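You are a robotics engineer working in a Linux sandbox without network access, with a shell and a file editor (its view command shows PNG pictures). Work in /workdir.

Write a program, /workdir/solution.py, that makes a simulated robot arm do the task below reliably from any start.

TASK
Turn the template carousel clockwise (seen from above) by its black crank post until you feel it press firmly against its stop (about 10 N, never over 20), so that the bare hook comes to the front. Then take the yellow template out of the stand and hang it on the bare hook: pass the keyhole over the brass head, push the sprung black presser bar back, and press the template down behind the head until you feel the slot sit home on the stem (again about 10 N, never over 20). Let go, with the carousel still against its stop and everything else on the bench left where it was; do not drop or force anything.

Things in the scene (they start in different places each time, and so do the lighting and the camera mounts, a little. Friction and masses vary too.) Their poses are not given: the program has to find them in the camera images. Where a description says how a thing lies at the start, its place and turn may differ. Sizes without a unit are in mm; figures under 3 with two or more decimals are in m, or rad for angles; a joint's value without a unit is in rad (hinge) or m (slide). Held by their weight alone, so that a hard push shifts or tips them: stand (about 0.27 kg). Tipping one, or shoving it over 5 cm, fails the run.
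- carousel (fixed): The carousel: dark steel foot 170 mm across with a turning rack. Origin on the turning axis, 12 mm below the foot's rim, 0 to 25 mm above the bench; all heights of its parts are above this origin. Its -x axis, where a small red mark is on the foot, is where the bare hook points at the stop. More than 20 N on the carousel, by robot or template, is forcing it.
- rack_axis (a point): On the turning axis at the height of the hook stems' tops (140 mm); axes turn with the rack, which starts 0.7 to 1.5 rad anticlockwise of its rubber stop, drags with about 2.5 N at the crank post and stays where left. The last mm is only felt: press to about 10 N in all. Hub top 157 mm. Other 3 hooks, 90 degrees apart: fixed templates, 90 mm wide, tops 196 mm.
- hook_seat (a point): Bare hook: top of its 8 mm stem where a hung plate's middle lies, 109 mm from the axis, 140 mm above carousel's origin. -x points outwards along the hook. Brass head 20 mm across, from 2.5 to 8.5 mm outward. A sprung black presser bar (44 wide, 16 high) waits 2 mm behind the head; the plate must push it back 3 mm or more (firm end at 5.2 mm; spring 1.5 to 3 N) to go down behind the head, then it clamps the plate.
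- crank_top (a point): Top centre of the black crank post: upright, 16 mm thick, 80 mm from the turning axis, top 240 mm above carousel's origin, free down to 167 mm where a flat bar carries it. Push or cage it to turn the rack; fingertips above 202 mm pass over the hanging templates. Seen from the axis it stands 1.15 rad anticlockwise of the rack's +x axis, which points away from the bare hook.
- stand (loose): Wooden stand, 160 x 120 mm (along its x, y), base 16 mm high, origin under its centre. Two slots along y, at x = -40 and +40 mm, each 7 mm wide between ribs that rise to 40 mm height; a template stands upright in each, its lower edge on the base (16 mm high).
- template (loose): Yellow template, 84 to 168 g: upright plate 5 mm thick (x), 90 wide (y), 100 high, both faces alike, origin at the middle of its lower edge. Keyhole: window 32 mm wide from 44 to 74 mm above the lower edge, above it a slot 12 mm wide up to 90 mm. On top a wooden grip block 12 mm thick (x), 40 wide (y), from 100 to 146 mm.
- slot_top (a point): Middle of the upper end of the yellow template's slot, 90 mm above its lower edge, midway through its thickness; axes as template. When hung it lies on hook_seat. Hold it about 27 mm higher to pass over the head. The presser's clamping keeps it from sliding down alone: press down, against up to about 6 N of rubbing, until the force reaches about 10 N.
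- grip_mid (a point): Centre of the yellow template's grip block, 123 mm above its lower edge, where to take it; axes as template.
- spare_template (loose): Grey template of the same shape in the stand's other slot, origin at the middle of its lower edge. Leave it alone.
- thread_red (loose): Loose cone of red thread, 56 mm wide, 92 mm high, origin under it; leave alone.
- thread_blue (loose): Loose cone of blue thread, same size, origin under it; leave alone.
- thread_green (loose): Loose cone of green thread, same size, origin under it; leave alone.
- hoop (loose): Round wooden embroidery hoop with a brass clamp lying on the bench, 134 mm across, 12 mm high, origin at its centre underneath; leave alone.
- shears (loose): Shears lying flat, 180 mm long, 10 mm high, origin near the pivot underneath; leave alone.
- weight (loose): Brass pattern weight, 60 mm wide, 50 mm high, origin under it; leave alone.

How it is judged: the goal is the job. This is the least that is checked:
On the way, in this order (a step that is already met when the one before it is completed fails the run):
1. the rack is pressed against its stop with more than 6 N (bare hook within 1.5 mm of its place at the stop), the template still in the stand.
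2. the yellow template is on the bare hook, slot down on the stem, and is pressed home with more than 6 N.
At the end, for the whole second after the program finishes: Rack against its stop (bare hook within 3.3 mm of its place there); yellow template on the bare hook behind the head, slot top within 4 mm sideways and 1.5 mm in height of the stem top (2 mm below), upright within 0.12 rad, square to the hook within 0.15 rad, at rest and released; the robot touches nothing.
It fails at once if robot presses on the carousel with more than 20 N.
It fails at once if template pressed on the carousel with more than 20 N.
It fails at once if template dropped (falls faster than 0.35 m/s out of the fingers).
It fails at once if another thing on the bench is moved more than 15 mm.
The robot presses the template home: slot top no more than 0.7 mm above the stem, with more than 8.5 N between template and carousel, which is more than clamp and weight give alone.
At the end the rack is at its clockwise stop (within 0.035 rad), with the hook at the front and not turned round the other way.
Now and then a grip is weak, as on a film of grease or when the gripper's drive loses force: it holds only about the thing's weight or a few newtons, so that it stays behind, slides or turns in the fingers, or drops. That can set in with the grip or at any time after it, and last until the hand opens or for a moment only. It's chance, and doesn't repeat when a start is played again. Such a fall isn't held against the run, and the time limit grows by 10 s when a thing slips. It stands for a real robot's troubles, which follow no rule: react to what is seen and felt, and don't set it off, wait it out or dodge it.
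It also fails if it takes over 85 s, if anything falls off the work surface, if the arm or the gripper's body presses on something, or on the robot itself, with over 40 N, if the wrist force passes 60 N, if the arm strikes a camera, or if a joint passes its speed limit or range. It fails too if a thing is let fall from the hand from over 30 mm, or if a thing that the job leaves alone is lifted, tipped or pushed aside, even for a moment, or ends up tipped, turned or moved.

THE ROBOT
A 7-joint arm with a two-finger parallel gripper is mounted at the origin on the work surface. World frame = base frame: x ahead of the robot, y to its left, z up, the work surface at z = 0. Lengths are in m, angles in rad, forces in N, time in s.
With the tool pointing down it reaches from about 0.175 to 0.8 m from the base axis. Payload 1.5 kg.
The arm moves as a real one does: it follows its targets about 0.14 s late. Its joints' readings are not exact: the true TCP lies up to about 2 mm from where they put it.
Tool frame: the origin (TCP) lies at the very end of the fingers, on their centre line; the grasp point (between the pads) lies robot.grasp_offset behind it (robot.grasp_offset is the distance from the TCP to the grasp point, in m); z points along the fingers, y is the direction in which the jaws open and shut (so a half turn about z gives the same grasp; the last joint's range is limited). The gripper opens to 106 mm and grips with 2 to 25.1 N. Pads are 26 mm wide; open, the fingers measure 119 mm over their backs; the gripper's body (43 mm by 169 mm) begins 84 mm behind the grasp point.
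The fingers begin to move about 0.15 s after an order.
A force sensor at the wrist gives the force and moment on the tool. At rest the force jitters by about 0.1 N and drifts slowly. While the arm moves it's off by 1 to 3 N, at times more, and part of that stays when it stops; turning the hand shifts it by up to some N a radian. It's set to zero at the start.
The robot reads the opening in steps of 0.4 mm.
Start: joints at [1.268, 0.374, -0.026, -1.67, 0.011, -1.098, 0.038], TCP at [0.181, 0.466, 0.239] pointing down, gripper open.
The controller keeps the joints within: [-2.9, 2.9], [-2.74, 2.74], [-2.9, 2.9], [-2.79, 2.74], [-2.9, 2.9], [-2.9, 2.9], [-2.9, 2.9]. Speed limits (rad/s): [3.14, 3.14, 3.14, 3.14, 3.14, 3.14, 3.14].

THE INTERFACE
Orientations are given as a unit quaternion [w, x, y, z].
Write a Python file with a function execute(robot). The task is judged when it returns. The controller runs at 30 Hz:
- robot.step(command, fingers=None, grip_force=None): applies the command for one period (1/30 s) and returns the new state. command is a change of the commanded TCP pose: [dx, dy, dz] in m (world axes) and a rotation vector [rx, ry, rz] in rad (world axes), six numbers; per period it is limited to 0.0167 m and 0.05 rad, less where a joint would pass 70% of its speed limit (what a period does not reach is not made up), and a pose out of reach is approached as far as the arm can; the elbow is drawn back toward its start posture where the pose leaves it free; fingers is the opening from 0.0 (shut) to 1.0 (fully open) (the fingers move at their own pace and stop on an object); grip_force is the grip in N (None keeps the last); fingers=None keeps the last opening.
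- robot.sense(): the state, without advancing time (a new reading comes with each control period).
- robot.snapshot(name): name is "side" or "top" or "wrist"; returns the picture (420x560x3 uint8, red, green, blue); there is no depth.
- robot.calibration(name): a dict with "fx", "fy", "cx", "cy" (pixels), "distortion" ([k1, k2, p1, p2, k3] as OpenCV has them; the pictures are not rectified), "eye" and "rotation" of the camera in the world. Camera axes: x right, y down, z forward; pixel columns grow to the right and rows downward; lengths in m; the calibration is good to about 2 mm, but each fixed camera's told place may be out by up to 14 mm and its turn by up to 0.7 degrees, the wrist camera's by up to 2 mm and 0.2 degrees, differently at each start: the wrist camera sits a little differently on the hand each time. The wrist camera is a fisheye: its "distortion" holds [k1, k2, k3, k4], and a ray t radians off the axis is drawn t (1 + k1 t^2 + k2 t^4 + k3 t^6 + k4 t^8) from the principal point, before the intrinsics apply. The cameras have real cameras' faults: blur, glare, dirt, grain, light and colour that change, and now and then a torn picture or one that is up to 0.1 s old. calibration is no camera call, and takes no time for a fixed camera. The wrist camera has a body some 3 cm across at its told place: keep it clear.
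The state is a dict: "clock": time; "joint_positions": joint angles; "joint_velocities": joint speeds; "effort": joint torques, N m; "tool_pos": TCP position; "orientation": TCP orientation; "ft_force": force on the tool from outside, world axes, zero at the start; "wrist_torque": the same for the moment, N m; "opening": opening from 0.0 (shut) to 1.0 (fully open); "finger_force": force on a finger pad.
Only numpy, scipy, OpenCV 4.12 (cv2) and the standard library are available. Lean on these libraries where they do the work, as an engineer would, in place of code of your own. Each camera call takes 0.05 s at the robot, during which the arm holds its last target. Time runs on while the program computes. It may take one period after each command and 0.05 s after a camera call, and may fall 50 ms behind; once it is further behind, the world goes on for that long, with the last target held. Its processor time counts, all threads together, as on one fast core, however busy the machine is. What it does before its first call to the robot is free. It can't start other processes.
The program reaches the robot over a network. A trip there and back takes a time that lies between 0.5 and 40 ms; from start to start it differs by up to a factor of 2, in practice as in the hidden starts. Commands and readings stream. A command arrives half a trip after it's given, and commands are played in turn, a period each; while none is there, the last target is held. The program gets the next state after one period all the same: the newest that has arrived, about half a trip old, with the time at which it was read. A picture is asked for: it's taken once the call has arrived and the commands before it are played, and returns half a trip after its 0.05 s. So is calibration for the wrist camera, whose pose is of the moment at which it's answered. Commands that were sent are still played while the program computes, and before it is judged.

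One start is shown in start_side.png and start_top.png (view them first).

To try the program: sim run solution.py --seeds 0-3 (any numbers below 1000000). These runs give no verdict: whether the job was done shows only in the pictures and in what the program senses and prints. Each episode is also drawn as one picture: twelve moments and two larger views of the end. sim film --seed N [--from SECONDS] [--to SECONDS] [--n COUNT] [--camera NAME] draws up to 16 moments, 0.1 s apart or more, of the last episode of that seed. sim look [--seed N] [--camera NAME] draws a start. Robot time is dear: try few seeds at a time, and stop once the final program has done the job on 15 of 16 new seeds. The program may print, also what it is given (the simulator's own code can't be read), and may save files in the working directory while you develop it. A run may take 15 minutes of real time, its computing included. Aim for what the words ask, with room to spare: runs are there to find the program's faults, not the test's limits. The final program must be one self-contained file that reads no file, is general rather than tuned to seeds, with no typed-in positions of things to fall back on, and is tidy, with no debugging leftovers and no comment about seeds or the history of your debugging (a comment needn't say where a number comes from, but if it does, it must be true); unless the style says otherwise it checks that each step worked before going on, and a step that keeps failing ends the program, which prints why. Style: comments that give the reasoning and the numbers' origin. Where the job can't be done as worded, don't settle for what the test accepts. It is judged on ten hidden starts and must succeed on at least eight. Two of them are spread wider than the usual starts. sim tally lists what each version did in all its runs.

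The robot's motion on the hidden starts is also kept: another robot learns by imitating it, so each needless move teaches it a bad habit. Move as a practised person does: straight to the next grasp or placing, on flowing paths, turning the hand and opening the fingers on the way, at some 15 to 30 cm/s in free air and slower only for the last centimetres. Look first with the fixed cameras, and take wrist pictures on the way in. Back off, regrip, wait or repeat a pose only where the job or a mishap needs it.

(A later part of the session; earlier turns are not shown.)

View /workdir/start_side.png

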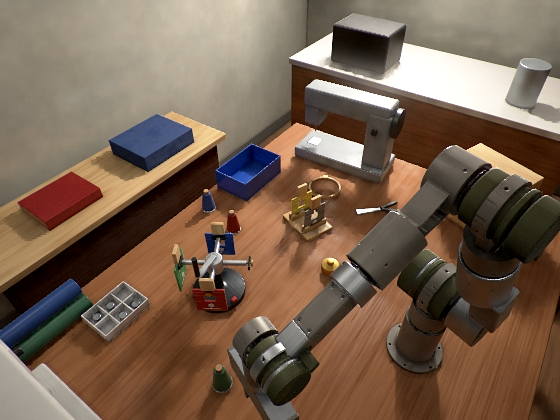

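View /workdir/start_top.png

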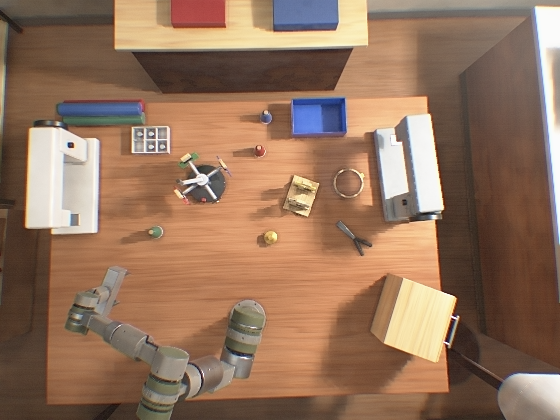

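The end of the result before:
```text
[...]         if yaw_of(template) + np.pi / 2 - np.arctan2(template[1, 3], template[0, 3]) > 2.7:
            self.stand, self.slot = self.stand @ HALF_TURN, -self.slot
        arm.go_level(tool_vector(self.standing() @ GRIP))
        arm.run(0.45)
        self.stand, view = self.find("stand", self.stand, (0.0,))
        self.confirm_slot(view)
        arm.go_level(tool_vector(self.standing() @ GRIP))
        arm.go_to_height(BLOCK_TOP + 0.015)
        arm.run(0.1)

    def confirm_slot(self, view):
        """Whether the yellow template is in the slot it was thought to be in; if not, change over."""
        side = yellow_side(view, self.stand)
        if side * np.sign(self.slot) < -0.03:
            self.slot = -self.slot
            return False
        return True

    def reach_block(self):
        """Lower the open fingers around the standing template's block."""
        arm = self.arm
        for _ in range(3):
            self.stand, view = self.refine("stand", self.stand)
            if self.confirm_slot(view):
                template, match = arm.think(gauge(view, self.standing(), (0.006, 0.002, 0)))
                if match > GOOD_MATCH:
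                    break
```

```bash
cd /workdir && cat o4 | head -80; sim tally solution.py; ls d | wc -l; ls -t d | head
```

View /workdir/pics/film_51_100.png

```text
seed 100: ran (22.43 s, 0.34 s of it while the program computed)
  peaks (forces smoothed over 0.04 s; joint_speed as a share of its limit): {'wrist_N': 11.26, 'joint_speed': 0.46}
  printed:
    rack pressed against its stop with 10.0 N
    template pressed home with 11.5 N; seen -0.6 mm from the seat
seed 101: ran (22.5 s, 0.27 s of it while the program computed)
  peaks (forces smoothed over 0.04 s; joint_speed as a share of its limit): {'wrist_N': 11.24, 'joint_speed': 0.37}
  printed:
    rack pressed against its stop with 10.0 N
    template pressed home with 11.4 N; seen +0.0 mm from the seat
seed 102: ran (24.23 s, 0.28 s of it while the program computed)
  peaks (forces smoothed over 0.04 s; joint_speed as a share of its limit): {'wrist_N': 10.43, 'joint_speed': 0.41}
  printed:
    rack pressed against its stop with 9.6 N
    template pressed home with 10.8 N; seen +0.0 mm from the seat
seed 103: ran (22.02 s, 0.28 s of it while the program computed)
  peaks (forces smoothed over 0.04 s; joint_speed as a share of its limit): {'wrist_N': 11.23, 'joint_speed': 0.5}
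  printed:
    rack pressed against its stop with 10.2 N
    template pressed home with 11.7 N; seen -1.9 mm from the seat
seed 104: ran (23.16 s, 0.28 s of it while the program computed)
  peaks (forces smoothed over 0.04 s; joint_speed as a share of its limit): {'wrist_N': 11.0, 'joint_speed': 0.35}
  printed:
    rack pressed against its stop with 9.6 N
    template pressed home with 11.5 N; seen -0.6 mm from the seat
seed 105: ran (23.1 s, 0.28 s of it while the program computed)
  peaks (forces smoothed over 0.04 s; joint_speed as a share of its limit): {'wrist_N': 11.05, 'joint_speed': 0.35}
  printed:
    rack pressed against its stop with 9.8 N
    template pressed home with 10.3 N; seen -1.5 mm from the seat
seed 106: ran (21.85 s, 0.26 s of it while the program computed)
  peaks (forces smoothed over 0.04 s; joint_speed as a share of its limit): {'wrist_N': 10.88, 'joint_speed': 0.45}
  printed:
    rack pressed against its stop with 10.0 N
    template pressed home with 10.9 N; seen +0.4 mm from the seat
seed 107: ran (20.75 s, 0.28 s of it while the program computed)
  peaks (forces smoothed over 0.04 s; joint_speed as a share of its limit): {'wrist_N': 11.06, 'joint_speed': 0.39}
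  printed:
    rack pressed against its stop with 10.0 N
    template pressed home with 11.0 N; seen -0.1 mm from the seat
seed 108: ran (23.62 s, 0.25 s of it while the program computed)
  peaks (forces smoothed over 0.04 s; joint_speed as a share of its limit): {'wrist_N': 10.74, 'joint_speed': 0.36}
  printed:
    rack pressed against its stop with 9.6 N
    template pressed home with 11.3 N; seen +3.2 mm from the seat
seed 109: ran (23.03 s, 0.3 s of it while the program computed)
  peaks (forces smoothed over 0.04 s; joint_speed as a share of its limit): {'wrist_N': 10.61, 'joint_speed': 0.41}
  printed:
    rack pressed against its stop with 9.6 N
    template pressed home with 11.0 N; seen -1.9 mm from the seat
seed 110: ran (21.22 s, 0.31 s of it while the program computed)
  peaks (forces smoothed over 0.04 s; joint_speed as a share of its limit): {'wrist_N': 10.88, 'joint_speed': 0.35}
  printed:
    rack pressed against its stop with 9.8 N
    template pressed home with 11.3 N; seen -1.5 mm from the seat
seed 111: ran (25.17 s, 0.28 s of it while the program computed)
  peaks (forces smoothed over 0.04 s; joint_speed as a share of its limit): {'wrist_N': 10.97, 'joint_speed': 0.48}
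  printed:
    rack pressed against its stop with 10.1 N
    the grip has weakened: setting the template down for a fresh grip
    template pressed home with 12.1 N; seen +0.0 mm from the seat
seed 112: ran (22.33 s, 0.28 s of it while the program computed)
  peaks (forces smoothed over 0.04 s; joint_speed as a share of its limit): {'wrist_N': 10.43, 'joint_speed': 0.31}
  printed:
    rack pressed against its stop with 9.5 N
    template pressed home with 11.0 N; seen +0.5 mm from the seat
seed 113: ran (20.67 s, 0.27 s of it while the program computed)
  peaks (forces smoothed over 0.04 s; joint_speed as a share of its limit): {'wrist_N': 11.07, 'joint_speed': 0.42}
  printed:
    rack pressed against its stop with 9.9 N
    template pressed home with 12.3 N; seen -1.4 mm from the seat
seed 114: ran (20.89 s, 0.28 s of it while the program computed)
  peaks (forces smoothed over 0.04 s; joint_speed as a share of its limit): {'wrist_N': 10.99, 'joint_speed': 0.45}
  printed:
    rack pressed against its stop with 9.9 N
    template pressed home with 11.3 N; seen +0.0 mm from the seat
seed 115: ran (21.96 s, 0.28 s of it while the program computed)
  peaks (forces smoothed over 0.04 s; joint_speed as a share of its limit): {'wrist_N': 10.69, 'joint_speed': 0.36}
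  printed:
    rack pressed against its stop with 9.7 N
version 1, p0.py: 1 runs, on seeds 0; peak wrist force 0 N, highest fall 0 mm, largest shift of a thing to be left alone 0 mm
version 2, p1.py: 1 runs, on seeds 0; peak wrist force 1 N, highest fall 0 mm, largest shift of a thing to be left alone 0 mm
version 3, run.py: 2 runs, on seeds 0-1; peak wrist force 14 N, highest fall 0 mm, largest shift of a thing to be left alone 11 mm
version 4, run.py: 4 runs, on seeds 1-4; peak wrist force 13 N, highest fall 0 mm, largest shift of a thing to be left alone 10 mm
version 5, run.py: 12 runs, on seeds 30-41; peak wrist force 13 N, highest fall 0 mm, largest shift of a thing to be left alone 11 mm
version 6, run.py: 6 runs, on seeds 42-47; peak wrist force 12 N, highest fall 0 mm, largest shift of a thing to be left alone 10 mm
version 7, run.py: 6 runs, on seeds 44-49; peak wrist force 11 N, highest fall 77 mm, largest shift of a thing to be left alone 12 mm
version 8, run.py: 3 runs, on seeds 48-50; peak wrist force 11 N, highest fall 0 mm, largest shift of a thing to be left alone 7 mm
version 9, solution.py as it stands: 16 runs, on seeds 100-115; peak wrist force 11 N, highest fall 0 mm, largest shift of a thing to be left alone 9 mm
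50
v1.png
v.png
r_4319.pkl
r_ee6b.pkl
r_3652.pkl
case_2
case_1
case_0
cases
r_eb4d.pkl
```

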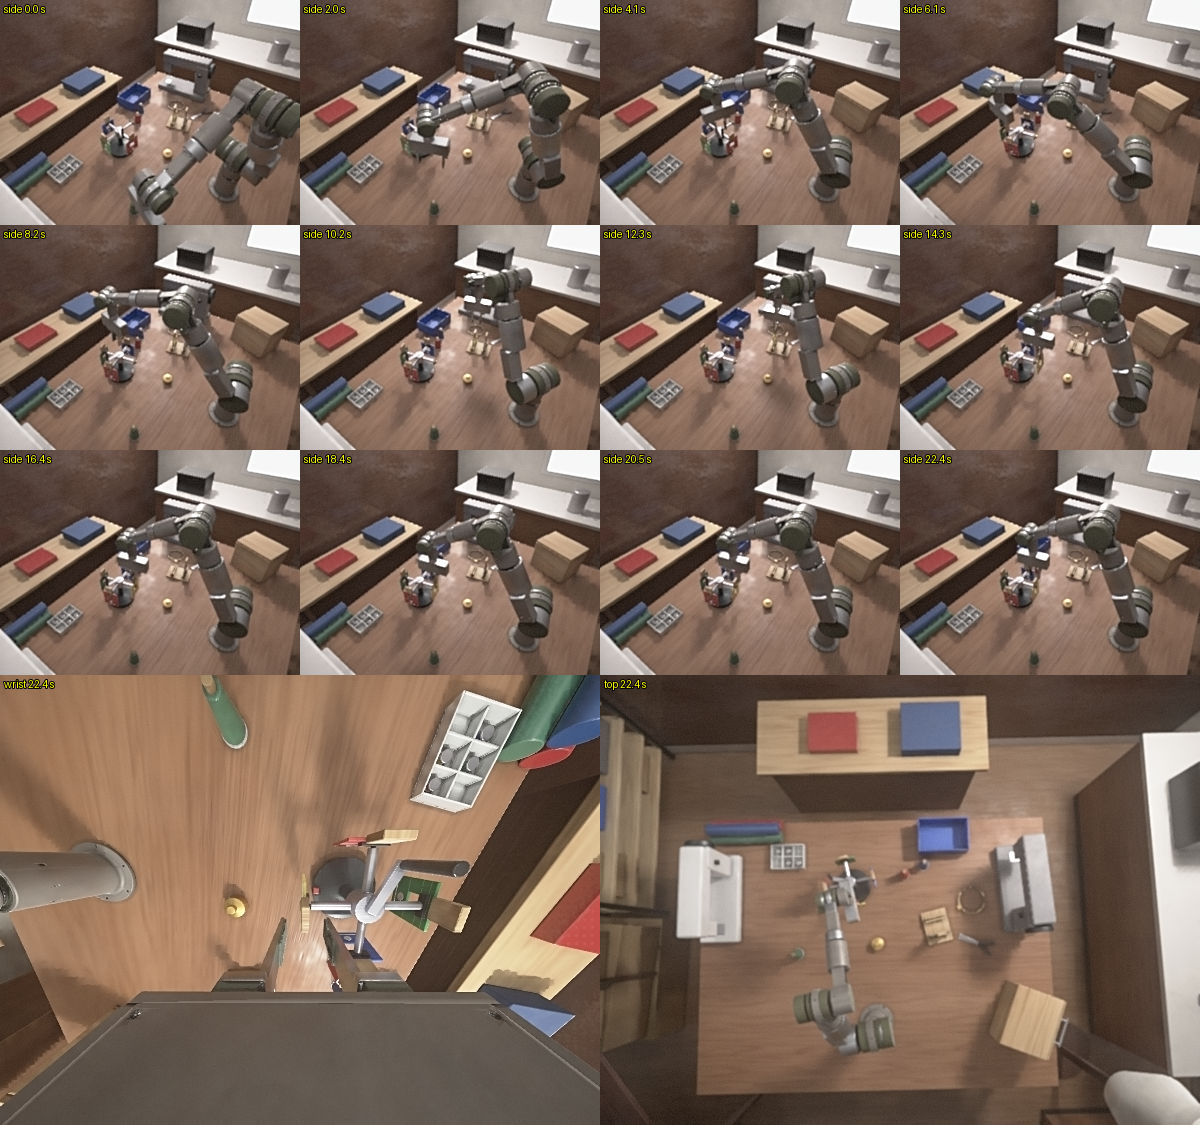

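```bash
cd /workdir && sim film --seed 100 --from 10.4 --to 13.4 --n 16 --camera wrist; ls -t d/*.pkl | head -20; cat dev.py | head -40; cat t14.py; sed -n 40,470p solution.py
```

```text
picture: /workdir/pics/part_3_100.png
d/r_4319.pkl
d/r_ee6b.pkl
d/r_3652.pkl
d/r_eb4d.pkl
d/r_5ff7.pkl
d/r_b280.pkl
d/r_a2fd.pkl
d/r_f5f4.pkl
d/r_093d.pkl
d/r_e497.pkl
d/r_dff6.pkl
d/r_92c6.pkl
d/r_88c0.pkl
d/r_d19e.pkl
d/r_6b09.pkl
d/r_662a.pkl
d/r_adba.pkl
d/r_ba7d.pkl
d/r_aa71.pkl
d/r_63ab.pkl
exec(open('/workdir/solution.py').read())
import pickle,re
def draw(v,items,k=4):
    im=cv2.resize(np.uint8(np.clip(v.image,0,255))[...,::-1],None,fx=k,fy=k,interpolation=cv2.INTER_CUBIC).copy()
    for m,w in items:
        for q in v.edges(m,w)[1]: cv2.circle(im,tuple(np.int32((q+.5)*k*4-2)),5,(255,0,255),-1,cv2.LINE_AA,2)
    return im
def tile(L,n,f):
    L=L+[0*L[0]]*(-len(L)%n); cv2.imwrite(f,np.vstack([np.hstack(L[i:i+n]) for i in range(0,len(L),n)]))
def fmt(w): return f"{(w[:3,3]*1000).round(1)} yaw {yaw_of(w):.3f} tilt {w[2,:2].round(3)}"
def load(tag):
    st,pics,cal=pickle.load(open(f'd/r_{tag}.pkl','rb')); V=[]
    for n,im,a,b,(cam,tool) in pics:
        v=View(im,cal[n],cam,[(hand_model(b['opening']*.106),tool)] if n=='wrist' else [],tool); v.t=b['clock']; v.raw=im; v.gap=b['opening']*106; V.append(v)
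    return st,V
from dev import *
L=[]
for tag in ('5ff7','3652','88c0','eb4d'):
    st,V=load(tag); R=finish(survey(V[:2],RACK_OUTLINE,.012,np.arange(-.2,2.45,.1)))
    view=V[0]; rack,_=finish(fit(view,RACK_OUTLINE,R[0],UPRIGHT_DOUBT,(2,1.5,1.5)))
    yaws = yaw_of(rack) - np.arange(0.36, 1.7, 0.02)
    points = rack[:3, 3] + np.c_[-0.074 * np.cos(yaws), -0.074 * np.sin(yaws), 0 * yaws + 0.017]
    seen = view.shows(points) & ~RACK.hides(apply(inv(rack), view.eye), apply(inv(rack), points))
    print(tag,fmt(rack),''.join('01'[int(s)] for s in seen),(view.sample(view.project(points)[None])[0] @ [1, -2, 1]).astype(int).tolist())
    c=view.project(rack[None,:3,3])[0].astype(int); im=draw(view,[],8)
    for q in view.project(points)[::3]: cv2.circle(im,tuple(np.int32((q+.5)*8)),1,(0,255,0),-1)
    L.append(im[(c[1]-35)*8:(c[1]+35)*8,(c[0]-40)*8:(c[0]+30)*8])
tile(L,4,'d/v.png')
def apply(matrix, points):
    return np.asarray(points) @ matrix[:3, :3].T + matrix[:3, 3]


def yaw_of(matrix):
    return np.arctan2(matrix[1, 0], matrix[0, 0])


def wrap(angle):
    return (angle + np.pi) % (2 * np.pi) - np.pi


def mean_pose(poses):
    return upright(np.mean([p[:3, 3] for p in poses], axis=0), np.mean([yaw_of(p) for p in poses]))


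# ---------------------------------------------------------------- shape models

def box(x, y, z, turn=0.0, solid=True):
    """A box over the given (low, high) spans in mm, turned about z; not solid: a hole."""
    spans = np.array([x, y, z], float) * MM
    return upright((0, 0, 0), turn) @ pose(spans.mean(1)), np.ptp(spans, axis=1) / 2, False, solid


def post(radius, z, x=0.0, turn=0.0):
    """An upright cylinder, x mm from the origin."""
    frame, half, _, _ = box((x - radius, x + radius), (-radius, radius), z, turn)
    return frame, half, True, True


def rod(radius, x, z, turn=0.0):
    """A level cylinder that points away from the origin, its axis at height z."""
    frame, half, _, _ = box(x, (-radius, radius), (z - radius, z + radius), turn)
    return frame @ pose(rotvec=(0, np.pi / 2, 0)), half[::-1], True, True


class Model:
    """Boxes and cylinders; tells which of their edges a camera sees."""

    def __init__(self, parts, spacing):
        points, tangents, flanks, slabs = [], [], [], []
        for frame, half, is_round, solid in parts:
            def along(length):
                count = max(2, round(length / (spacing * MM)))
                return (np.arange(count) + 0.5) / count * 2 - 1

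            lines = []
            if is_round:
                angle = np.pi * along(2 * np.pi * max(half[0], 1.5 * spacing * MM))
                cos, sin = np.cos(angle), np.sin(angle)
                lines = [(np.c_[cos, sin, 0 * cos + end], np.c_[-sin, cos, 0 * cos]) for end in (-1, 1)]
                flanks += [np.r_[apply(frame, UP * half * s), frame[:3, 2], half[0]] for s in along(2 * half[2])]
            else:
                # Edges across a plate's thickness are too short to give a direction.
                for axis in np.flatnonzero(half > 3.2 * MM):
                    s = along(2 * half[axis])
                    for a, b in ((1, 1), (1, -1), (-1, 1), (-1, -1)):
                        lines.append((np.roll(np.c_[s, 0 * s + a, 0 * s + b], axis, 1),
                                      np.tile(np.eye(3)[axis], (len(s), 1))))
            points += [apply(frame, p * half) for p, _ in lines]
            tangents += [t @ frame[:3, :3].T for _, t in lines]
            if solid:
                # For hiding, a part is the space between five pairs of planes, a little inside
                # its surface so that it leaves its own edges in sight (a cylinder: an octagon).
                normals = np.r_[np.eye(3), np.array([[1, 1, 0], [1, -1, 0]]) / np.sqrt(2)]
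                reach = np.r_[half, half[0], half[0]] if is_round else np.r_[half, 1.0, 1.0]
                reach = reach * ([0.92, 0.92, 1, 0.92, 0.92] if is_round else 1) - 0.2 * MM
                normals = normals @ frame[:3, :3].T
                slabs.append(np.c_[normals, normals @ frame[:3, 3], reach])
        self.points, self.tangents = np.vstack(points), np.vstack(tangents)
        self.flanks = np.reshape(flanks, (-1, 7))
        self.slabs = np.array(slabs, np.float32).transpose(1, 0, 2)

    def hides(self, eye, points):
        normals, middle, reach = self.slabs[..., :3], self.slabs[..., 3:4], self.slabs[..., 4:]
        rate = 1 / (normals @ np.float32(eye - points).T + np.float32(1e-9))
        centre, spread = (middle - normals @ np.float32(points).T) * rate, reach * np.abs(rate)
        enter, leave = (centre - spread).max(0), (centre + spread).min(0)
        return (np.maximum(enter, 0) < np.minimum(leave, 1)).any(0)

    def edges(self, eye):
        """Points and directions of the edges seen from eye, all in the model's frame."""
        centre, axis, radius = self.flanks[:, :3], self.flanks[:, 3:6], self.flanks[:, 6:]
        side = np.cross(axis, eye - centre)
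        side *= radius / np.linalg.norm(side, axis=1, keepdims=True)
        points = np.vstack([self.points, centre + side, centre - side])
        tangents = np.vstack([self.tangents, axis, axis])
        seen = ~self.hides(eye, points)
        return points[seen], tangents[seen]


def template_parts(x=0.0, z=0.0, turn=0.0):
    plate = (x - 2.5, x + 2.5)
    return [box(plate, (-45, 45), (z, z + 100), turn),
            box(plate, (-16, 16), (z + 44, z + 74), turn, solid=False),
            box((x - 6, x + 6), (-20, 20), (z + 100, z + 146), turn)]


def hook_parts(turn, presser_face):
    # The arm's and the presser's thickness were measured in wrist pictures.
    return [rod(8, (25, 97.5), 136, turn), rod(10, (111.5, 117.5), 136, turn),
            box((presser_face - 5, presser_face), (-22, 22), (128, 144), turn)]


def rack_parts():
    # Column, hub and flat bar: widths measured in wrist pictures, heights from the description.
    parts = [post(85, (0, 12)), post(16, (12, 110)), post(25, (110, 157)),
             box((-4, 84), (-8.5, 8.5), (157, 167), CRANK_BEARING), post(8, (167, 240), 80, CRANK_BEARING)]
    for turn in (-np.pi / 2, 0, np.pi / 2):
        parts += template_parts(109, 50, turn) + hook_parts(turn, 106.5)
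    return parts + hook_parts(np.pi, 109.5)


def stand_parts():
    # The ribs' length and thickness were measured in wrist pictures.
    parts = [box((-80, 80), (-60, 60), (0, 16))]
    parts += [box((x + s * 3.5, x + s * 11.5), (-50, 50), (16, 40)) for x in (-40, 40) for s in (-1, 1)]
    return parts + template_parts(-40, 16) + template_parts(40, 16)


def hand_model(gap):
    """The gripper in the tool frame, drawn generously: it only serves to hide edges."""
    parts = [box((-22, 22), (-90, 90), (-140, -102))]
    for side in (-1, 1):
        inner = gap / MM / 2 - 1
        parts += [box((-15, 15), (side * inner, side * (inner + 11)), (-45, 2)),
                  box((-16, 16), (side * inner, side * (inner + 18)), (-97, -45)),
                  box((-20, 20), (side * (inner + 4), side * (inner + 45)), (-97, -82))]
    return Model(parts, spacing=50)


# Outlines have fewer edge points and serve for searching; the dense models serve for fitting.
RACK, RACK_OUTLINE = Model(rack_parts(), 4), Model(rack_parts(), 10)
STAND, STAND_OUTLINE = Model(stand_parts(), 4), Model(stand_parts(), 10)
TEMPLATE = Model(template_parts(), 3)
UPRIGHT_DOUBT = (0.01, 0.01, 0.005, 0, 0, 0.1)  # for fit(): a thing that can shift and turn but not tilt


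# ---------------------------------------------------------------- pictures

class View:
    """A picture, where it was taken from, and what stood in the way [(model, pose), ...]."""

    def __init__(self, image, calibration, camera, blockers=(), tool=None):
        self.image = np.float32(image) * np.float32(128 / max(np.median(image[::6, ::6]), 8))
        self.blockers, self.tool = list(blockers), tool
        self.eye, self.to_camera = camera[:3, 3], inv(camera)
        c = calibration
        self.matrix = np.array([[c["fx"], 0, c["cx"]], [0, c["fy"], c["cy"]], [0, 0, 1]])
        self.distortion = np.array(c["distortion"], float)

    def project(self, points):
        if not len(points):
            return np.zeros((0, 2))
        local = apply(self.to_camera, np.reshape(points, (-1, 3)))
        rays = local[:, :2] / np.maximum(local[:, 2:], 1e-3)
        if len(self.distortion) == 4:
            pixels = cv2.fisheye.distortPoints(rays[None], self.matrix, self.distortion)
        else:
            # Beyond the picture the lens polynomial folds back, so such rays are left out.
            pixels = cv2.projectPoints(np.c_[rays, np.ones(len(rays))], np.zeros(3), np.zeros(3),
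                                       self.matrix, self.distortion)[0]
            pixels[np.hypot(*rays.T) > 0.9] = -1e3
        return pixels.reshape(np.shape(points)[:-1] + (2,))

    def shows(self, points):
        pixels = self.project(points)
        seen = ((pixels > 5) & (pixels < np.array(self.image.shape[1::-1]) - 6)).all(1)
        for model, where in self.blockers:
            seen &= ~model.hides(apply(inv(where), self.eye), apply(inv(where), points))
        return seen

    def edges(self, model, where):
        """The visible edge points (model frame), their pixels and their normals in the picture."""
        points, tangents = model.edges(apply(inv(where), self.eye))
        pixels = self.project(apply(where, points))
        run = self.project(apply(where, points + tangents * MM)) - pixels
        length = np.hypot(*run.T) + 1e-9
        # An edge that points nearly at the camera has no clear direction in the picture.
        keep = self.shows(apply(where, points)) & (length > 0.25 * np.median(length))
        return points[keep], pixels[keep], (run[:, ::-1] * [1, -1] / length[:, None])[keep]

    def sample(self, pixels, image=None):
        return cv2.remap(self.image if image is None else image, np.float32(pixels), None, cv2.INTER_LINEAR)

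    def edge_field(self):
        """Edge direction as (cos, sin) of twice its angle, scaled by contrast against the
        neighbourhood. It ignores exposure and colour, and grain averages out to zero."""
        smooth = cv2.GaussianBlur(self.image, (0, 0), 0.7)
        gx, gy = cv2.Sobel(smooth, -1, 1, 0), cv2.Sobel(smooth, -1, 0, 1)
        xx, yy, xy = (cv2.transform(a * b, np.ones((1, 3))) for a, b in ((gx, gx), (gy, gy), (gx, gy)))
        energy = xx + yy
        scale = energy + 0.5 * cv2.blur(energy, (9, 9)) + 2 * np.median(energy[::4, ::4]) + 1
        return cv2.merge([(xx - yy) / scale, 2 * xy / scale])


def sweep(view, model, centre, reach, yaws, cell):
    """Score an upright model at every place within reach (x, y) of centre and at every yaw.

    The edge field is laid out on level planes, on which moving the model is a plain shift.
    A generator, like all slow vision here: it yields often so that the arm can be fed meanwhile.
    Returns the scores [yaw, x, y] and the x and y of their cells."""
    field = view.edge_field()
    yield
    cells = np.ceil(np.array(reach) / cell).astype(int)
    rim = int(np.hypot(*model.points[:, :2].T).max() / cell) + 2
    size = 2 * (cells + rim) + 1
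    # The lens is smooth enough to project every eighth cell only and interpolate the rest.
    knots = np.ceil(size / 8).astype(int) + 1
    grid = np.stack(np.meshgrid(*[centre[k] + (np.arange(knots[k]) * 8 - 0.5 - cells[k] - rim) * cell
                                  for k in (0, 1)], 0.0, indexing="ij"), -1)[:, :, 0]
    doubled = np.arange(8) * np.pi / 4
    directions = np.float32(np.c_[np.cos(doubled), np.sin(doubled)] * 100)
    planes = []
    for level in range(int(model.points[:, 2].max() / cell) + 2):
        pixels = np.float32(view.project(grid + UP * (centre[2] + level * cell)))
        pixels = cv2.resize(pixels, None, fx=8, fy=8)[4:4 + size[0], 4:4 + size[1]]
        planes.append(np.int8(directions @ view.sample(pixels, field).reshape(-1, 2).T).reshape(8, *size))
        if level % 12 == 11:
            yield
    windows = sliding_window_view(np.array(planes), 2 * cells + 1, axis=(2, 3))
    scores = []
    for yaw in yaws:
        points, _, normals = view.edges(model, upright(centre, yaw))
        i, j, level = np.rint(apply(upright((0, 0, 0), yaw), points) / cell).astype(int).T
        direction = np.rint(np.arctan2(normals[:, 1], normals[:, 0]) * 8 / np.pi).astype(int) % 8
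        total = windows[level, direction, i + rim, j + rim].sum(0, dtype=np.int32)
        scores.append(total / (100 * max(len(points), 30)))
        yield
    return np.array(scores), *(centre[k] + np.arange(-cells[k], cells[k] + 1) * cell for k in (0, 1))


def find_edges(view, pixels, normals, window):
    """For each point, the offset along its normal to the best edge within window pixels,
    and how much that edge is to be trusted (0 to 1)."""
    offsets = np.arange(-window - 1.5, window + 1.6, 0.5)
    line = pixels[:, None] + normals[:, None] * offsets[:, None]
    tangents = (normals[:, ::-1] * [1, -1])[:, None]
    profile = sum(view.sample(line + tangents * s) for s in (-1.5, -0.5, 0.5, 1.5)) / 4
    slope = np.linalg.norm(profile[:, 3:] - profile[:, :-3], axis=2)
    offsets = (offsets[3:] + offsets[:-3])[1:-1] / 2
    left, middle, right = slope[:, :-2], slope[:, 1:-1], slope[:, 2:]
    merit = ((middle >= left) & (middle > right)) * np.sqrt(middle) * np.exp(-(offsets / window) ** 2)
    best = np.arange(len(pixels)), merit.argmax(1)
    left, middle, right = left[best], middle[best], right[best]
    fraction = np.clip(0.5 * (right - left) / np.maximum(2 * middle - left - right, 1e-3), -0.5, 0.5)
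    return offsets[best[1]] + 0.5 * fraction, (merit[best] > 0) * middle ** 2 / (middle ** 2 + 20 ** 2)


def fit(view, model, guess, sigma, windows=(5, 4, 3, 2, 2, 1.5)):
    """Pull a model's edges onto those in the picture (robust Gauss-Newton).

    sigma is the doubt in the guess along and about the model's own axes. Returns the pose and
    its support: the share of the visible edge that then lies within 0.7 pixel of a clear edge."""
    change, sigma = np.zeros(6), np.maximum(sigma, 1e-7)
    for window in windows:
        points, pixels, normals = view.edges(model, guess @ pose(change[:3], change[3:]))
        if len(points) < 10:
            return guess, 0.0
        nudged = [apply(guess @ pose(*np.split(change + d, 2)), points) for d in 1e-4 * np.eye(6)]
        jacobian = ((view.project(np.array(nudged)) - pixels) * normals).sum(2).T / 1e-4
        offset, trust = find_edges(view, pixels, normals, window)
        step = np.zeros(6)
        for _ in range(4):
            weighted = jacobian.T * (trust / (1 + ((offset - jacobian @ step) / (0.3 * window)) ** 2))
            step = np.linalg.solve(weighted @ jacobian + np.diag(sigma ** -2), weighted @ offset - change / sigma ** 2)
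        change += step
        yield
    return guess @ pose(change[:3], change[3:]), np.mean(trust * (np.abs(offset - jacobian @ step) < 0.7))


def finish(job):
    """Run a generator to its end and return its result."""
    try:
        while True:
            next(job)
    except StopIteration as done:
        return done.value


def peak(scores, xs, ys, yaws, z):
    a, i, j = np.unravel_index(scores.argmax(), scores.shape)
    return upright((xs[i], ys[j], z), yaws[a])


def survey(views, outline, z, yaws):
    """Search the whole bench in front of the arm; returns the thing's pose as each camera has it.

    Told poses that are 14 mm and 0.7 degrees out let the cameras disagree by centimetres, so
    each map of scores is spread by 3 cm before they are added."""
    maps, total = [], 0
    for view in views:
        scores, xs, ys = yield from sweep(view, outline, np.array([0.55, 0, z]), (0.3, 0.55), yaws, 0.007)
        maps.append(scores)
        total = total + np.array([cv2.dilate(s, np.ones((9, 9))) for s in np.float32(scores)])
        yield
    a, i, j = np.unravel_index(total.argmax(), total.shape)
    a, i, j = np.abs(yaws - yaws[a]) < 0.15, np.abs(xs - xs[i]) < 0.036, np.abs(ys - ys[j]) < 0.036
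    return [peak(scores[np.ix_(a, i, j)], xs[i], ys[j], yaws[a], z) for scores in maps]


def locate(view, outline, model, guess, heights, reach, turn):
    """Search around a guess in a wrist picture, then fit. Returns the pose and its support."""
    yaws = yaw_of(guess) + np.arange(-turn, turn + 0.01, 0.05)
    found = []
    for z in heights:
        scores, xs, ys = yield from sweep(view, outline, np.r_[guess[:2, 3], z], (reach, reach), yaws, 0.004)
        found.append((scores.max(), peak(scores, xs, ys, yaws, z)))
    return (yield from fit(view, model, max(found, key=lambda f: f[0])[1], UPRIGHT_DOUBT))



def stop_from_mark(view, rack):
    """The rack's yaw at its stop, from the red mark on the foot; None if that is not in sight.

    It goes by the first red clockwise of the bare hook. Should that be the red template's edge
    instead, the guess is early, which only makes the slow part of the turn longer."""
    yaws = yaw_of(rack) - np.arange(0.36, 1.7, 0.02)
    # The mark is a block about 12 mm wide, 74 mm from the axis (measured in wrist pictures).
    points = rack[:3, 3] + np.c_[-0.074 * np.cos(yaws), -0.074 * np.sin(yaws), 0 * yaws + 0.017]
    seen = view.shows(points) & ~RACK.hides(apply(inv(rack), view.eye), apply(inv(rack), points))
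    redness = (view.sample(view.project(points)[None])[0] @ [1, -2, 1])[np.cumprod(seen) > 0]
    if len(redness) < 20 or redness.max() - np.percentile(redness, 15) < 18:
        return None
    # Colour is blurred: in the top camera the red reaches half strength about 0.12 rad before the stop.
    return yaws[np.argmax(redness > (redness.max() + np.percentile(redness, 15)) / 2)] - 0.12


def yellowness(colours):
    """About 0.2 on the yellow plate and 0 on wood or grey, whatever the exposure."""
    return colours @ np.float32([-1, 2, -1]) / (colours.sum(-1) + 40)


def yellow_side(view, stand):
    """Positive if the template in the stand's +x slot looks the yellower one; 0 if one is hidden."""
    y, z = (g.ravel() for g in np.meshgrid([-42, -34, -26, 26, 34, 42], [50, 65, 80, 95, 110]))
    plate = np.vstack([np.c_[0 * y + x, y, z] for x in (-2.5, 2.5)] + [np.c_[0 * y, y, 0 * y + 116]]) * MM
    means = []
    for x in (-0.04, 0.04):
        points = plate + [x, 0, 0]
        points = apply(stand, points[~STAND.hides(apply(inv(stand), view.eye), points)])
        points = points[view.shows(points)]
        if len(points) < 8:
            return 0.0
        means.append(yellowness(view.sample(view.project(points)[None])).mean())
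    return means[1] - means[0]


def gauge(view, expected, spans):
    """The template's pose from the wrist camera, which sees it edge-on between the fingers.

    Its long edges only show where its plane is. A slide or turn within the plane shows in five
    short cross edges (two corners of the plate, three of the block) and in where the yellow
    ends. spans: how far to search sideways, in height and in turn about the grip's middle.
    Returns the pose and how well it matches (1 at best)."""
    expected, _ = yield from fit(view, TEMPLATE, expected, (0.002, 0, 0, 0, 0, 0), (4, 2, 1.5))
    # Points as (y, z) from the grip's middle. The block's corners are rounded; where they
    # show was measured in wrist pictures.
    edges = [(45, -123), (45, -23), (19.2, -23), (19.8, 23), (-19.4, 23)]
    plate = [(45, -108), (45, -85), (45, -45), (42, -23), (32, -23), (22, -23)]
    beside = [(48, -123), (52, -123), (20, -15), (20, 10)]
    y, z = np.array(edges + plate + beside).T[:, :, None] * MM

    def pixels_at(side, rise, turn):
        cos, sin = np.cos(turn), np.sin(turn)
        points = np.stack([0 * cos * y, side + y * cos - z * sin, 0.123 + rise + y * sin + z * cos], -1)
        return view.project(apply(expected, points))

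    # Glare and shade change the contrast from place to place, so it is judged along the template.
    line = np.linspace(*pixels_at(0.0, 0.0, 0.0)[[0, 4], 0], 100)[None]
    image = cv2.blur(view.image, (5, 1))
    slope = np.linalg.norm(cv2.Sobel(image, -1, 0, 1), axis=2)
    strength = cv2.GaussianBlur(slope / (slope + 2 * np.mean(view.sample(line, slope)) + 1), (0, 0), 0.5)
    yellow = yellowness(image)
    low, high = np.percentile(view.sample(line, yellow), (25, 85))
    yellow = np.clip((yellow - np.float32(low)) / np.float32(max(high - low, 0.05)), 0, 1)
    best, coarse, fine = np.zeros(3), (0.0006, 0.0015, 0.015), (0.0002, 0.0005, 0.003)
    for reach, steps in ((spans, coarse), (np.minimum(spans, coarse), fine)):
        axes = [b + np.linspace(-r, r, 2 * int(np.ceil(r / step)) + 1) for b, r, step in zip(best, reach, steps)]
        side, rise, turn = (g.ravel() for g in np.meshgrid(*axes))
        pixels = pixels_at(side, rise, turn)
        edge, tint = view.sample(pixels[:5], strength), view.sample(pixels[5:], yellow)
        # Edges give the precision; yellow on the plate and none beside it rules out look-alikes.
        match = 0.7 * edge.mean(0) + 0.3 * (tint[:6].mean(0) - tint[6:].mean(0))
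        doubt = sum((value / max(span, 1e-6)) ** 2 for value, span in zip((side, rise, turn), spans))
        k = np.argmax(match - 0.02 * doubt)  # among equals, the smallest move
        best = np.r_[side[k], rise[k], turn[k]]
        yield
    return expected @ pose((0, best[0], 0.123 + best[1]), (best[2], 0, 0)) @ pose(-0.123 * UP), match[k]


# ---------------------------------------------------------------- the arm

PERIOD = 1 / 30
FULL_GAP = 0.106
GRIP_FORCE = 25.0
START_TARGET = (0.181, 0.466, 0.239)  # the told start; the first readings sag some mm below it


class Failure(Exception):
    """A step keeps failing, so the job ends."""


class Slipped(Exception):
    """The template is still between the fingers, but needs a fresh grip."""


class Lost(Exception):
    """The fingers have closed on nothing."""


def tool_pose(vector):
    """Hand poses are vectors (x, y, z, yaw, tilt about the jaws' axis, roll); no turn = pointing down."""
    return pose(vector[:3], Rotation.from_euler("ZYX", vector[3:] + np.array([0, 0, np.pi])).as_rotvec())


def tool_vector(matrix):
    yaw, tilt, roll = Rotation.from_matrix(matrix[:3, :3]).as_euler("ZYX")
    # The last joint is centred when the yaw equals the hand's bearing from the base.
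    bearing = np.arctan2(matrix[1, 3], matrix[0, 3])
    return np.r_[matrix[:3, 3], bearing + wrap(yaw - bearing), tilt, wrap(roll - np.pi)]


def shift(vector):
    return np.r_[vector, 0, 0, 0]


def within_reach(vector):
    """Tip the fingers outwards as far as needed to keep the elbow bent.

    From a fit of TCP to joint readings: shoulder 287 mm high, wrist 314 mm behind the TCP,
```

View /workdir/pics/part_3_100.png

```bash
cd /workdir && cat > t15.py <<'E'
from dev import *
import glob,os
for f in sorted(glob.glob('d/r_*.pkl'),key=os.path.getmtime)[-20:]:
    tag=f[4:8]
    st,V=load(tag)
    print(tag,[(round(v.t,1),round(v.gap),round(v.tool[2,3]*1000)) for v in V if v.tool is not None])
st,V=load('eb4d')
t0=[s['clock'] for c,f,s in st if f==0][0]
for c,f,s in st:
    if t0-.5<s['clock']<t0+2.2: print(round(s['clock'],2),(s['tool_pos']*1000).round(1),s['ft_force'].round(1),s['wrist_torque'].round(2),round(s['opening']*106,1),round(s['finger_force'],1))
E
python3 t15.py
```

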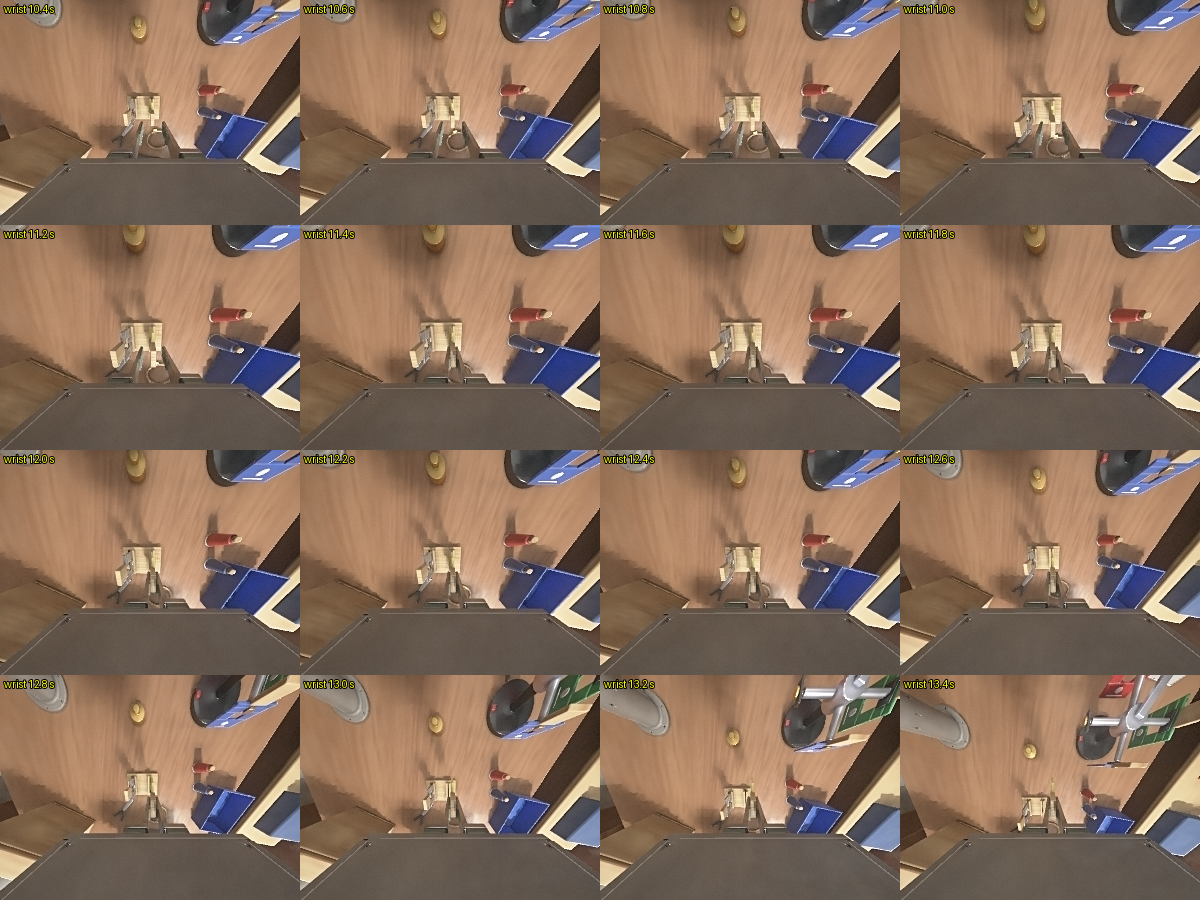

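```text
63ab [(2.6, 106, 283), (3.3, 56, 284), (7.1, 46, 235), (9.5, 46, 285), (10.3, 46, 208), (11.4, 12, 131), (11.9, 12, 158), (14.5, 12, 214), (20.2, 46, 237)]
aa71 [(2.7, 106, 283), (3.4, 71, 284), (7.0, 46, 235), (9.5, 46, 284), (10.3, 46, 206), (11.4, 12, 131), (11.8, 12, 152), (14.6, 12, 214), (20.3, 46, 237)]
ba7d [(1.9, 106, 278), (2.8, 49, 268), (6.3, 46, 214), (9.6, 46, 261), (10.4, 46, 201), (11.5, 12, 127), (12.0, 12, 155), (15.5, 12, 190), (21.1, 46, 216)]
adba [(2.2, 106, 281), (3.0, 51, 271), (6.3, 46, 220), (8.8, 46, 268), (9.6, 46, 202), (10.7, 12, 127), (11.1, 12, 149), (14.6, 12, 194), (20.4, 46, 221)]
662a [(3.1, 106, 285), (3.9, 49, 268), (7.1, 46, 213), (9.5, 46, 263), (10.2, 46, 207), (11.3, 12, 127), (11.7, 12, 148), (13.7, 12, 190), (19.4, 46, 216)]
6b09 [(2.3, 106, 281), (3.0, 69, 283), (6.0, 46, 234), (9.3, 46, 282), (10.1, 46, 203), (11.2, 12, 130), (11.6, 12, 152), (14.7, 12, 213), (20.3, 46, 237)]
d19e [(2.7, 106, 282), (3.3, 71, 283), (6.8, 46, 234), (9.5, 46, 283), (10.3, 46, 201), (11.4, 12, 130), (11.8, 12, 152), (14.6, 12, 212), (20.5, 46, 236)]
88c0 [(2.6, 106, 283), (3.4, 56, 283), (6.8, 46, 231), (9.3, 46, 280), (10.1, 46, 207), (11.2, 12, 127), (11.6, 12, 149), (13.8, 12, 206), (19.7, 46, 234)]
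92c6 [(2.5, 106, 283), (3.2, 51, 271), (6.8, 46, 217), (9.2, 46, 266), (10.0, 46, 203), (11.1, 12, 127), (11.5, 12, 150), (13.9, 12, 192), (19.6, 46, 218)]
dff6 [(2.5, 106, 282), (3.2, 51, 271), (6.8, 46, 218), (10.2, 46, 266), (10.9, 46, 201), (12.0, 12, 127), (12.4, 12, 149), (15.4, 12, 191), (21.1, 46, 220)]
e497 [(2.5, 106, 283), (3.2, 69, 283), (7.0, 46, 235), (10.1, 46, 284), (10.9, 46, 202), (12.0, 12, 130), (12.5, 12, 153), (15.8, 12, 214), (21.4, 46, 237)]
093d [(2.9, 106, 287), (3.5, 62, 280), (7.2, 46, 227), (9.4, 46, 275), (10.2, 46, 201), (11.3, 12, 128), (11.8, 12, 150), (14.5, 12, 202), (20.1, 46, 230)]
f5f4 [(3.3, 106, 287), (4.0, 56, 285), (7.1, 46, 234), (9.1, 46, 283), (10.0, 46, 196), (11.0, 12, 130), (11.6, 12, 153), (13.7, 12, 211), (16.9, 15, 199), (17.8, 46, 191), (21.5, 46, 237)]
a2fd [(2.7, 106, 286), (3.4, 56, 277), (6.5, 46, 225), (9.0, 46, 274), (9.8, 46, 197), (10.9, 12, 127), (11.4, 12, 150), (12.8, 12, 222), (17.0, 12, 127), (17.6, 12, 151), (19.8, 12, 200), (25.9, 46, 227)]
b280 [(2.7, 106, 285), (3.4, 71, 283), (6.6, 46, 232), (8.7, 46, 281), (9.5, 46, 201), (10.6, 12, 127), (11.1, 12, 150), (11.7, 12, 195), (15.5, 12, 127), (16.0, 12, 151), (17.9, 12, 206), (24.1, 46, 234)]
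5ff7 [(2.6, 106, 285), (3.4, 50, 276), (16.2, 46, 224), (18.9, 46, 272), (19.8, 46, 201), (20.9, 12, 128), (21.4, 12, 150), (24.6, 12, 199), (31.2, 46, 225)]
eb4d [(2.9, 106, 287), (3.7, 50, 272), (7.2, 46, 219), (8.9, 46, 267), (9.7, 46, 201), (10.8, 12, 128), (11.3, 12, 150), (13.1, 12, 195), (14.5, 14, 195), (16.8, 12, 197), (17.2, 12, 197), (21.6, 12, 127), (22.2, 12, 151), (23.9, 12, 194), (29.7, 46, 221)]
3652 [(2.6, 106, 285), (3.3, 56, 277), (6.7, 46, 223), (9.2, 46, 272), (10.0, 46, 202), (11.1, 12, 127), (11.7, 12, 150), (14.1, 12, 198), (20.2, 46, 225), (21.8, 46, 269), (24.3, 46, 223)]
ee6b [(2.5, 106, 284), (3.2, 64, 279), (6.4, 46, 222), (9.0, 46, 271), (9.8, 46, 201), (10.9, 12, 127), (11.4, 12, 150), (13.8, 12, 202), (18.0, 12, 176), (18.9, 46, 182), (21.6, 46, 229)]
4319 [(2.6, 106, 285), (3.3, 49, 277), (7.0, 46, 225), (9.8, 46, 272), (10.6, 46, 197), (11.7, 12, 127), (12.1, 12, 136), (14.5, 12, 127), (15.0, 12, 151), (16.5, 46, 176), (17.6, 12, 127), (18.1, 12, 150), (21.9, 12, 201), (27.4, 46, 226)]
9.85 [ 501.6 -141.9  183.9] [-0.  -0.9  0.3] [-0.  0.  0.] 46.1 0.0
9.88 [ 502.  -141.9  182.3] [ 0.2 -1.  -0.4] [-0.01 -0.01  0.  ] 46.1 0.0
9.92 [ 502.  -141.7  180.6] [-0.1 -1.   0.1] [-0.   -0.01  0.01] 46.1 0.0
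9.95 [ 501.8 -141.6  178.7] [-0.1 -0.7 -0.4] [-0.01  0.   -0.  ] 46.1 0.0
9.98 [ 501.8 -141.6  176.6] [-0.1  0.3 -0.4] [0.   0.01 0.  ] 46.1 0.0
10.02 [ 502.  -141.7  174.2] [-0.1  0.4  0.2] [-0.  0.  0.] 46.1 0.0
10.05 [ 502.  -141.9  171.1] [-0.3 -0.6  0.5] [-0.01 -0.   -0.  ] 46.1 0.0
10.08 [ 501.9 -142.1  167.5] [ 0.2 -0.8  1.2] [-0.01 -0.   -0.  ] 46.1 0.0
10.12 [ 501.6 -142.2  163.4] [ 0.5 -0.3  1. ] [-0.02  0.   -0.  ] 46.1 0.0
10.15 [ 501.4 -142.2  158.9] [ 0.1 -0.1  0.9] [-0.01 -0.   -0.  ] 46.1 0.0
10.18 [ 501.2 -142.1  154.2] [-0.7 -0.7 -0.5] [-0.01  0.   -0.  ] 46.1 0.0
10.22 [ 501.  -142.2  149.6] [-0.2 -0.5 -0.6] [-0.    0.    0.01] 46.1 0.0
10.25 [ 500.8 -142.2  145.1] [-0.  -0.4 -1.1] [-0.01  0.01  0.01] 46.1 0.0
10.28 [ 500.6 -142.2  140.8] [-0.2 -0.7 -0.8] [-0.02  0.    0.01] 46.1 0.0
10.32 [ 500.5 -142.1  137. ] [-1.   0.3  0.3] [-0.01  0.01 -0.01] 46.1 0.0
10.35 [ 500.4 -142.   133.7] [-1.2 -0.5 -0.5] [-0.01 -0.   -0.  ] 46.1 0.0
10.38 [ 500.2 -142.   131. ] [-0.9 -0.4 -0.6] [-0.01  0.    0.01] 46.1 0.0
10.42 [ 500.2 -141.9  129.1] [ 0.1  0.1 -0.6] [-0.    0.02  0.01] 46.1 0.0
10.45 [ 500.2 -142.   128.1] [-0.6 -0.3 -0.6] [-0.01 -0.    0.01] 46.1 0.0
10.48 [ 500.4 -142.1  127.6] [-0.5 -0.3 -0.3] [-0.01  0.01  0.  ] 44.3 0.0
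10.52 [ 500.7 -142.2  127.6] [-0.1 -0.5 -0.5] [-0.01 -0.    0.  ] 40.0 0.0
10.55 [ 501.  -142.3  127.6] [-0.4 -0.5 -0.4] [-0.01 -0.01  0.01] 33.8 0.0
10.58 [ 501.1 -142.3  127.6] [-0.5 -0.7 -0.3] [-0.   -0.01  0.  ] 27.0 0.0
10.62 [ 501.1 -142.3  127.6] [-0.2 -0.6 -0.1] [-0.  0.  0.] 20.2 0.0
10.65 [ 501.1 -142.3  127.5] [-0.9 -0.6  0. ] [ 0.02 -0.11  0.01] 12.6 0.7
10.68 [ 501.1 -142.3  127.5] [-0.4 -0.8 -0. ] [-0.    0.01  0.  ] 11.9 25.0
10.72 [ 501.  -142.3  127.5] [-0.2 -0.7  0.2] [ 0.01 -0.01  0.  ] 11.9 25.0
10.82 [ 501.1 -142.3  127.5] [-0.4 -0.7  0.9] [ 0.01 -0.    0.01] 11.9 25.0
10.86 [ 501.1 -142.2  127.5] [-0.3 -0.3  1.3] [0.02 0.01 0.  ] 11.9 25.0
10.89 [ 501.  -142.2  127.5] [-0.2 -0.6  1.3] [0.01 0.01 0.  ] 11.9 25.0
10.93 [ 501.  -142.3  127.5] [-0.2 -0.6  0.9] [ 0.   -0.01 -0.  ] 11.9 25.0
10.96 [ 500.9 -142.2  127.5] [ 0.6 -1.  -0.5] [-0.05 -0.12  0.01] 11.9 25.0
10.99 [ 500.4 -141.9  127.7] [ 1.1 -0.8 -1.6] [-0.03 -0.4   0.04] 11.9 25.0
11.03 [ 499.6 -141.4  128.8] [ 0.2 -0.5 -2.2] [ 0.04 -0.28  0.01] 11.9 25.0
11.06 [ 499.  -141.1  130.9] [-0.   0.1 -1.8] [ 0.07 -0.19  0.  ] 11.9 25.0
11.09 [ 499.  -141.2  134. ] [ 0.3 -0.5 -1.9] [ 0.03 -0.11  0.  ] 11.9 25.0
11.12 [ 499.1 -141.4  137.5] [-0.  -1.1 -1.8] [-0.    0.   -0.01] 11.9 25.0
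11.16 [ 499.3 -141.7  141. ] [-0.5 -0.7 -1.5] [-0.01  0.01 -0.  ] 11.9 25.0
11.19 [ 499.6 -142.   144.5] [-0.3 -1.3 -0.7] [-0.02  0.    0.  ] 11.9 25.0
11.22 [ 500.  -142.   147.9] [-0.9 -0.7  0.5] [-0.02  0.    0.01] 11.9 25.0
11.33 [ 500.9 -142.1  155.3] [-0.5 -1.1 -0.4] [-0.01 -0.01  0.  ] 11.9 25.0
11.37 [ 500.9 -142.2  156.1] [-0.3 -1.  -0.8] [-0. -0.  0.] 11.9 25.0
11.4 [ 500.6 -142.2  156.4] [ 0.1 -0.7 -0.8] [-0.02 -0.01  0.  ] 11.9 25.0
11.43 [ 500.3 -142.   156.6] [-0.4 -0.8 -1.1] [-0.01  0.    0.01] 11.9 25.0
11.47 [ 499.9 -141.9  157.2] [-0.7 -0.5 -1.3] [-0.    0.    0.01] 11.9 25.0
11.5 [ 499.6 -141.8  158.3] [-0.6 -0.4 -1.8] [-0.    0.01 -0.01] 11.9 25.0
11.53 [ 499.5 -141.8  160.4] [-0.6 -0.3 -2.2] [-0.    0.01  0.  ] 11.9 25.0
11.57 [ 499.5 -141.9  163.4] [-0.7 -0.7 -1.8] [-0.    0.01 -0.  ] 11.9 25.0
11.6 [ 499.7 -142.   167.3] [ 0.  -0.7 -2. ] [-0.01  0.    0.  ] 11.9 25.0
11.63 [ 499.9 -142.1  171.9] [-0.6 -0.2 -2.2] [-0.01  0.01  0.01] 11.9 25.0
11.67 [ 500.2 -142.2  177. ] [ 0.  -0.8 -1.2] [0.01 0.01 0.  ] 11.9 25.0
11.7 [ 500.4 -142.3  182.4] [ 0.4  0.4 -0.8] [-0.02 -0.01  0.  ] 11.9 25.0
11.73 [ 500.5 -142.4  187.8] [ 0.1  0.3 -0.3] [-0.01 -0.02  0.01] 11.9 25.0
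11.77 [ 500.4 -142.3  193.1] [ 0.5 -1.4 -0.1] [-0.06 -0.   -0.  ] 11.9 25.0
11.8 [ 500.3 -141.6  198.2] [-0.3 -0.8  0.5] [-0.08  0.01  0.  ] 11.9 25.0
11.83 [ 500.3 -139.7  202.9] [ 0.3 -0.9 -1.2] [-0.09  0.02 -0.  ] 11.9 25.0
11.87 [ 500.5 -136.8  207.3] [ 0.3 -1.1 -0.7] [-0.08  0.01  0.01] 11.9 25.0
11.9 [ 500.8 -132.9  211.2] [ 0.4 -1.4 -0.9] [-0.07  0.01 -0.  ] 11.9 25.0
11.93 [ 501.1 -128.2  214.5] [ 0.1 -1.9 -0.1] [-0.06  0.    0.02] 11.9 25.0
11.97 [ 501.5 -122.7  217.2] [ 0.3 -2.2 -0.3] [-0.05 -0.    0.  ] 11.9 25.0
12.0 [ 501.9 -116.7  219.2] [-0.4 -0.7 -0.2] [-0.04  0.05  0.  ] 11.9 25.0
12.03 [ 502.8 -110.4  220.7] [-1.4 -0.8 -0. ] [-0.03  0.02  0.  ] 11.9 25.0
12.07 [ 503.7 -103.6  221.8] [-0.8 -0.6 -0.1] [-0.05 -0.04  0.  ] 11.9 25.0
12.1 [504.  -96.1 222.3] [-1.4 -2.5  0.5] [-0.04 -0.01  0.01] 11.9 25.0
12.13 [504.  -88.1 222.4] [-2.  -0.9 -0.6] [-0.03  0.   -0.01] 11.9 25.0
12.17 [504.1 -79.8 222.4] [-1.1 -1.  -1.1] [-0.02  0.01  0.  ] 11.9 25.0
12.2 [504.2 -71.2 222.4] [-0.1 -0.9 -1.8] [-0.01  0.03  0.  ] 11.9 25.0
12.23 [504.5 -62.6 222.3] [-0.3 -0.3 -2.2] [-0.01  0.01  0.  ] 11.9 25.0
12.27 [505.1 -53.8 221.9] [-0.1  1.1 -2. ] [-0.01  0.01  0.  ] 11.9 25.0
12.3 [505.7 -45.  220.9] [-0.4  0.1 -0.9] [-0.01  0.   -0.  ] 11.9 25.0
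12.33 [506.1 -36.  219.3] [0.7 0.1 0.6] [ 0.   -0.01  0.  ] 11.9 25.0
12.37 [506.3 -27.2 217.3] [-0.3 -0.3  0.5] [ 0.01  0.01 -0.01] 11.9 25.0
12.4 [506.7 -18.4 215. ] [-0.5 -0.3 -0.2] [ 0.01  0.02 -0.  ] 11.9 25.0
12.43 [507.1  -9.9 212.2] [-1.1  0.6 -1.2] [ 0.01 -0.    0.  ] 11.9 25.0
12.47 [507.3  -1.6 209.1] [-0.4  0.8 -2.6] [ 0.02 -0.01 -0.  ] 11.9 25.0
12.5 [507.3   6.4 206. ] [ 0.   0.6 -2.2] [ 0.02 -0.   -0.01] 11.9 25.0
```

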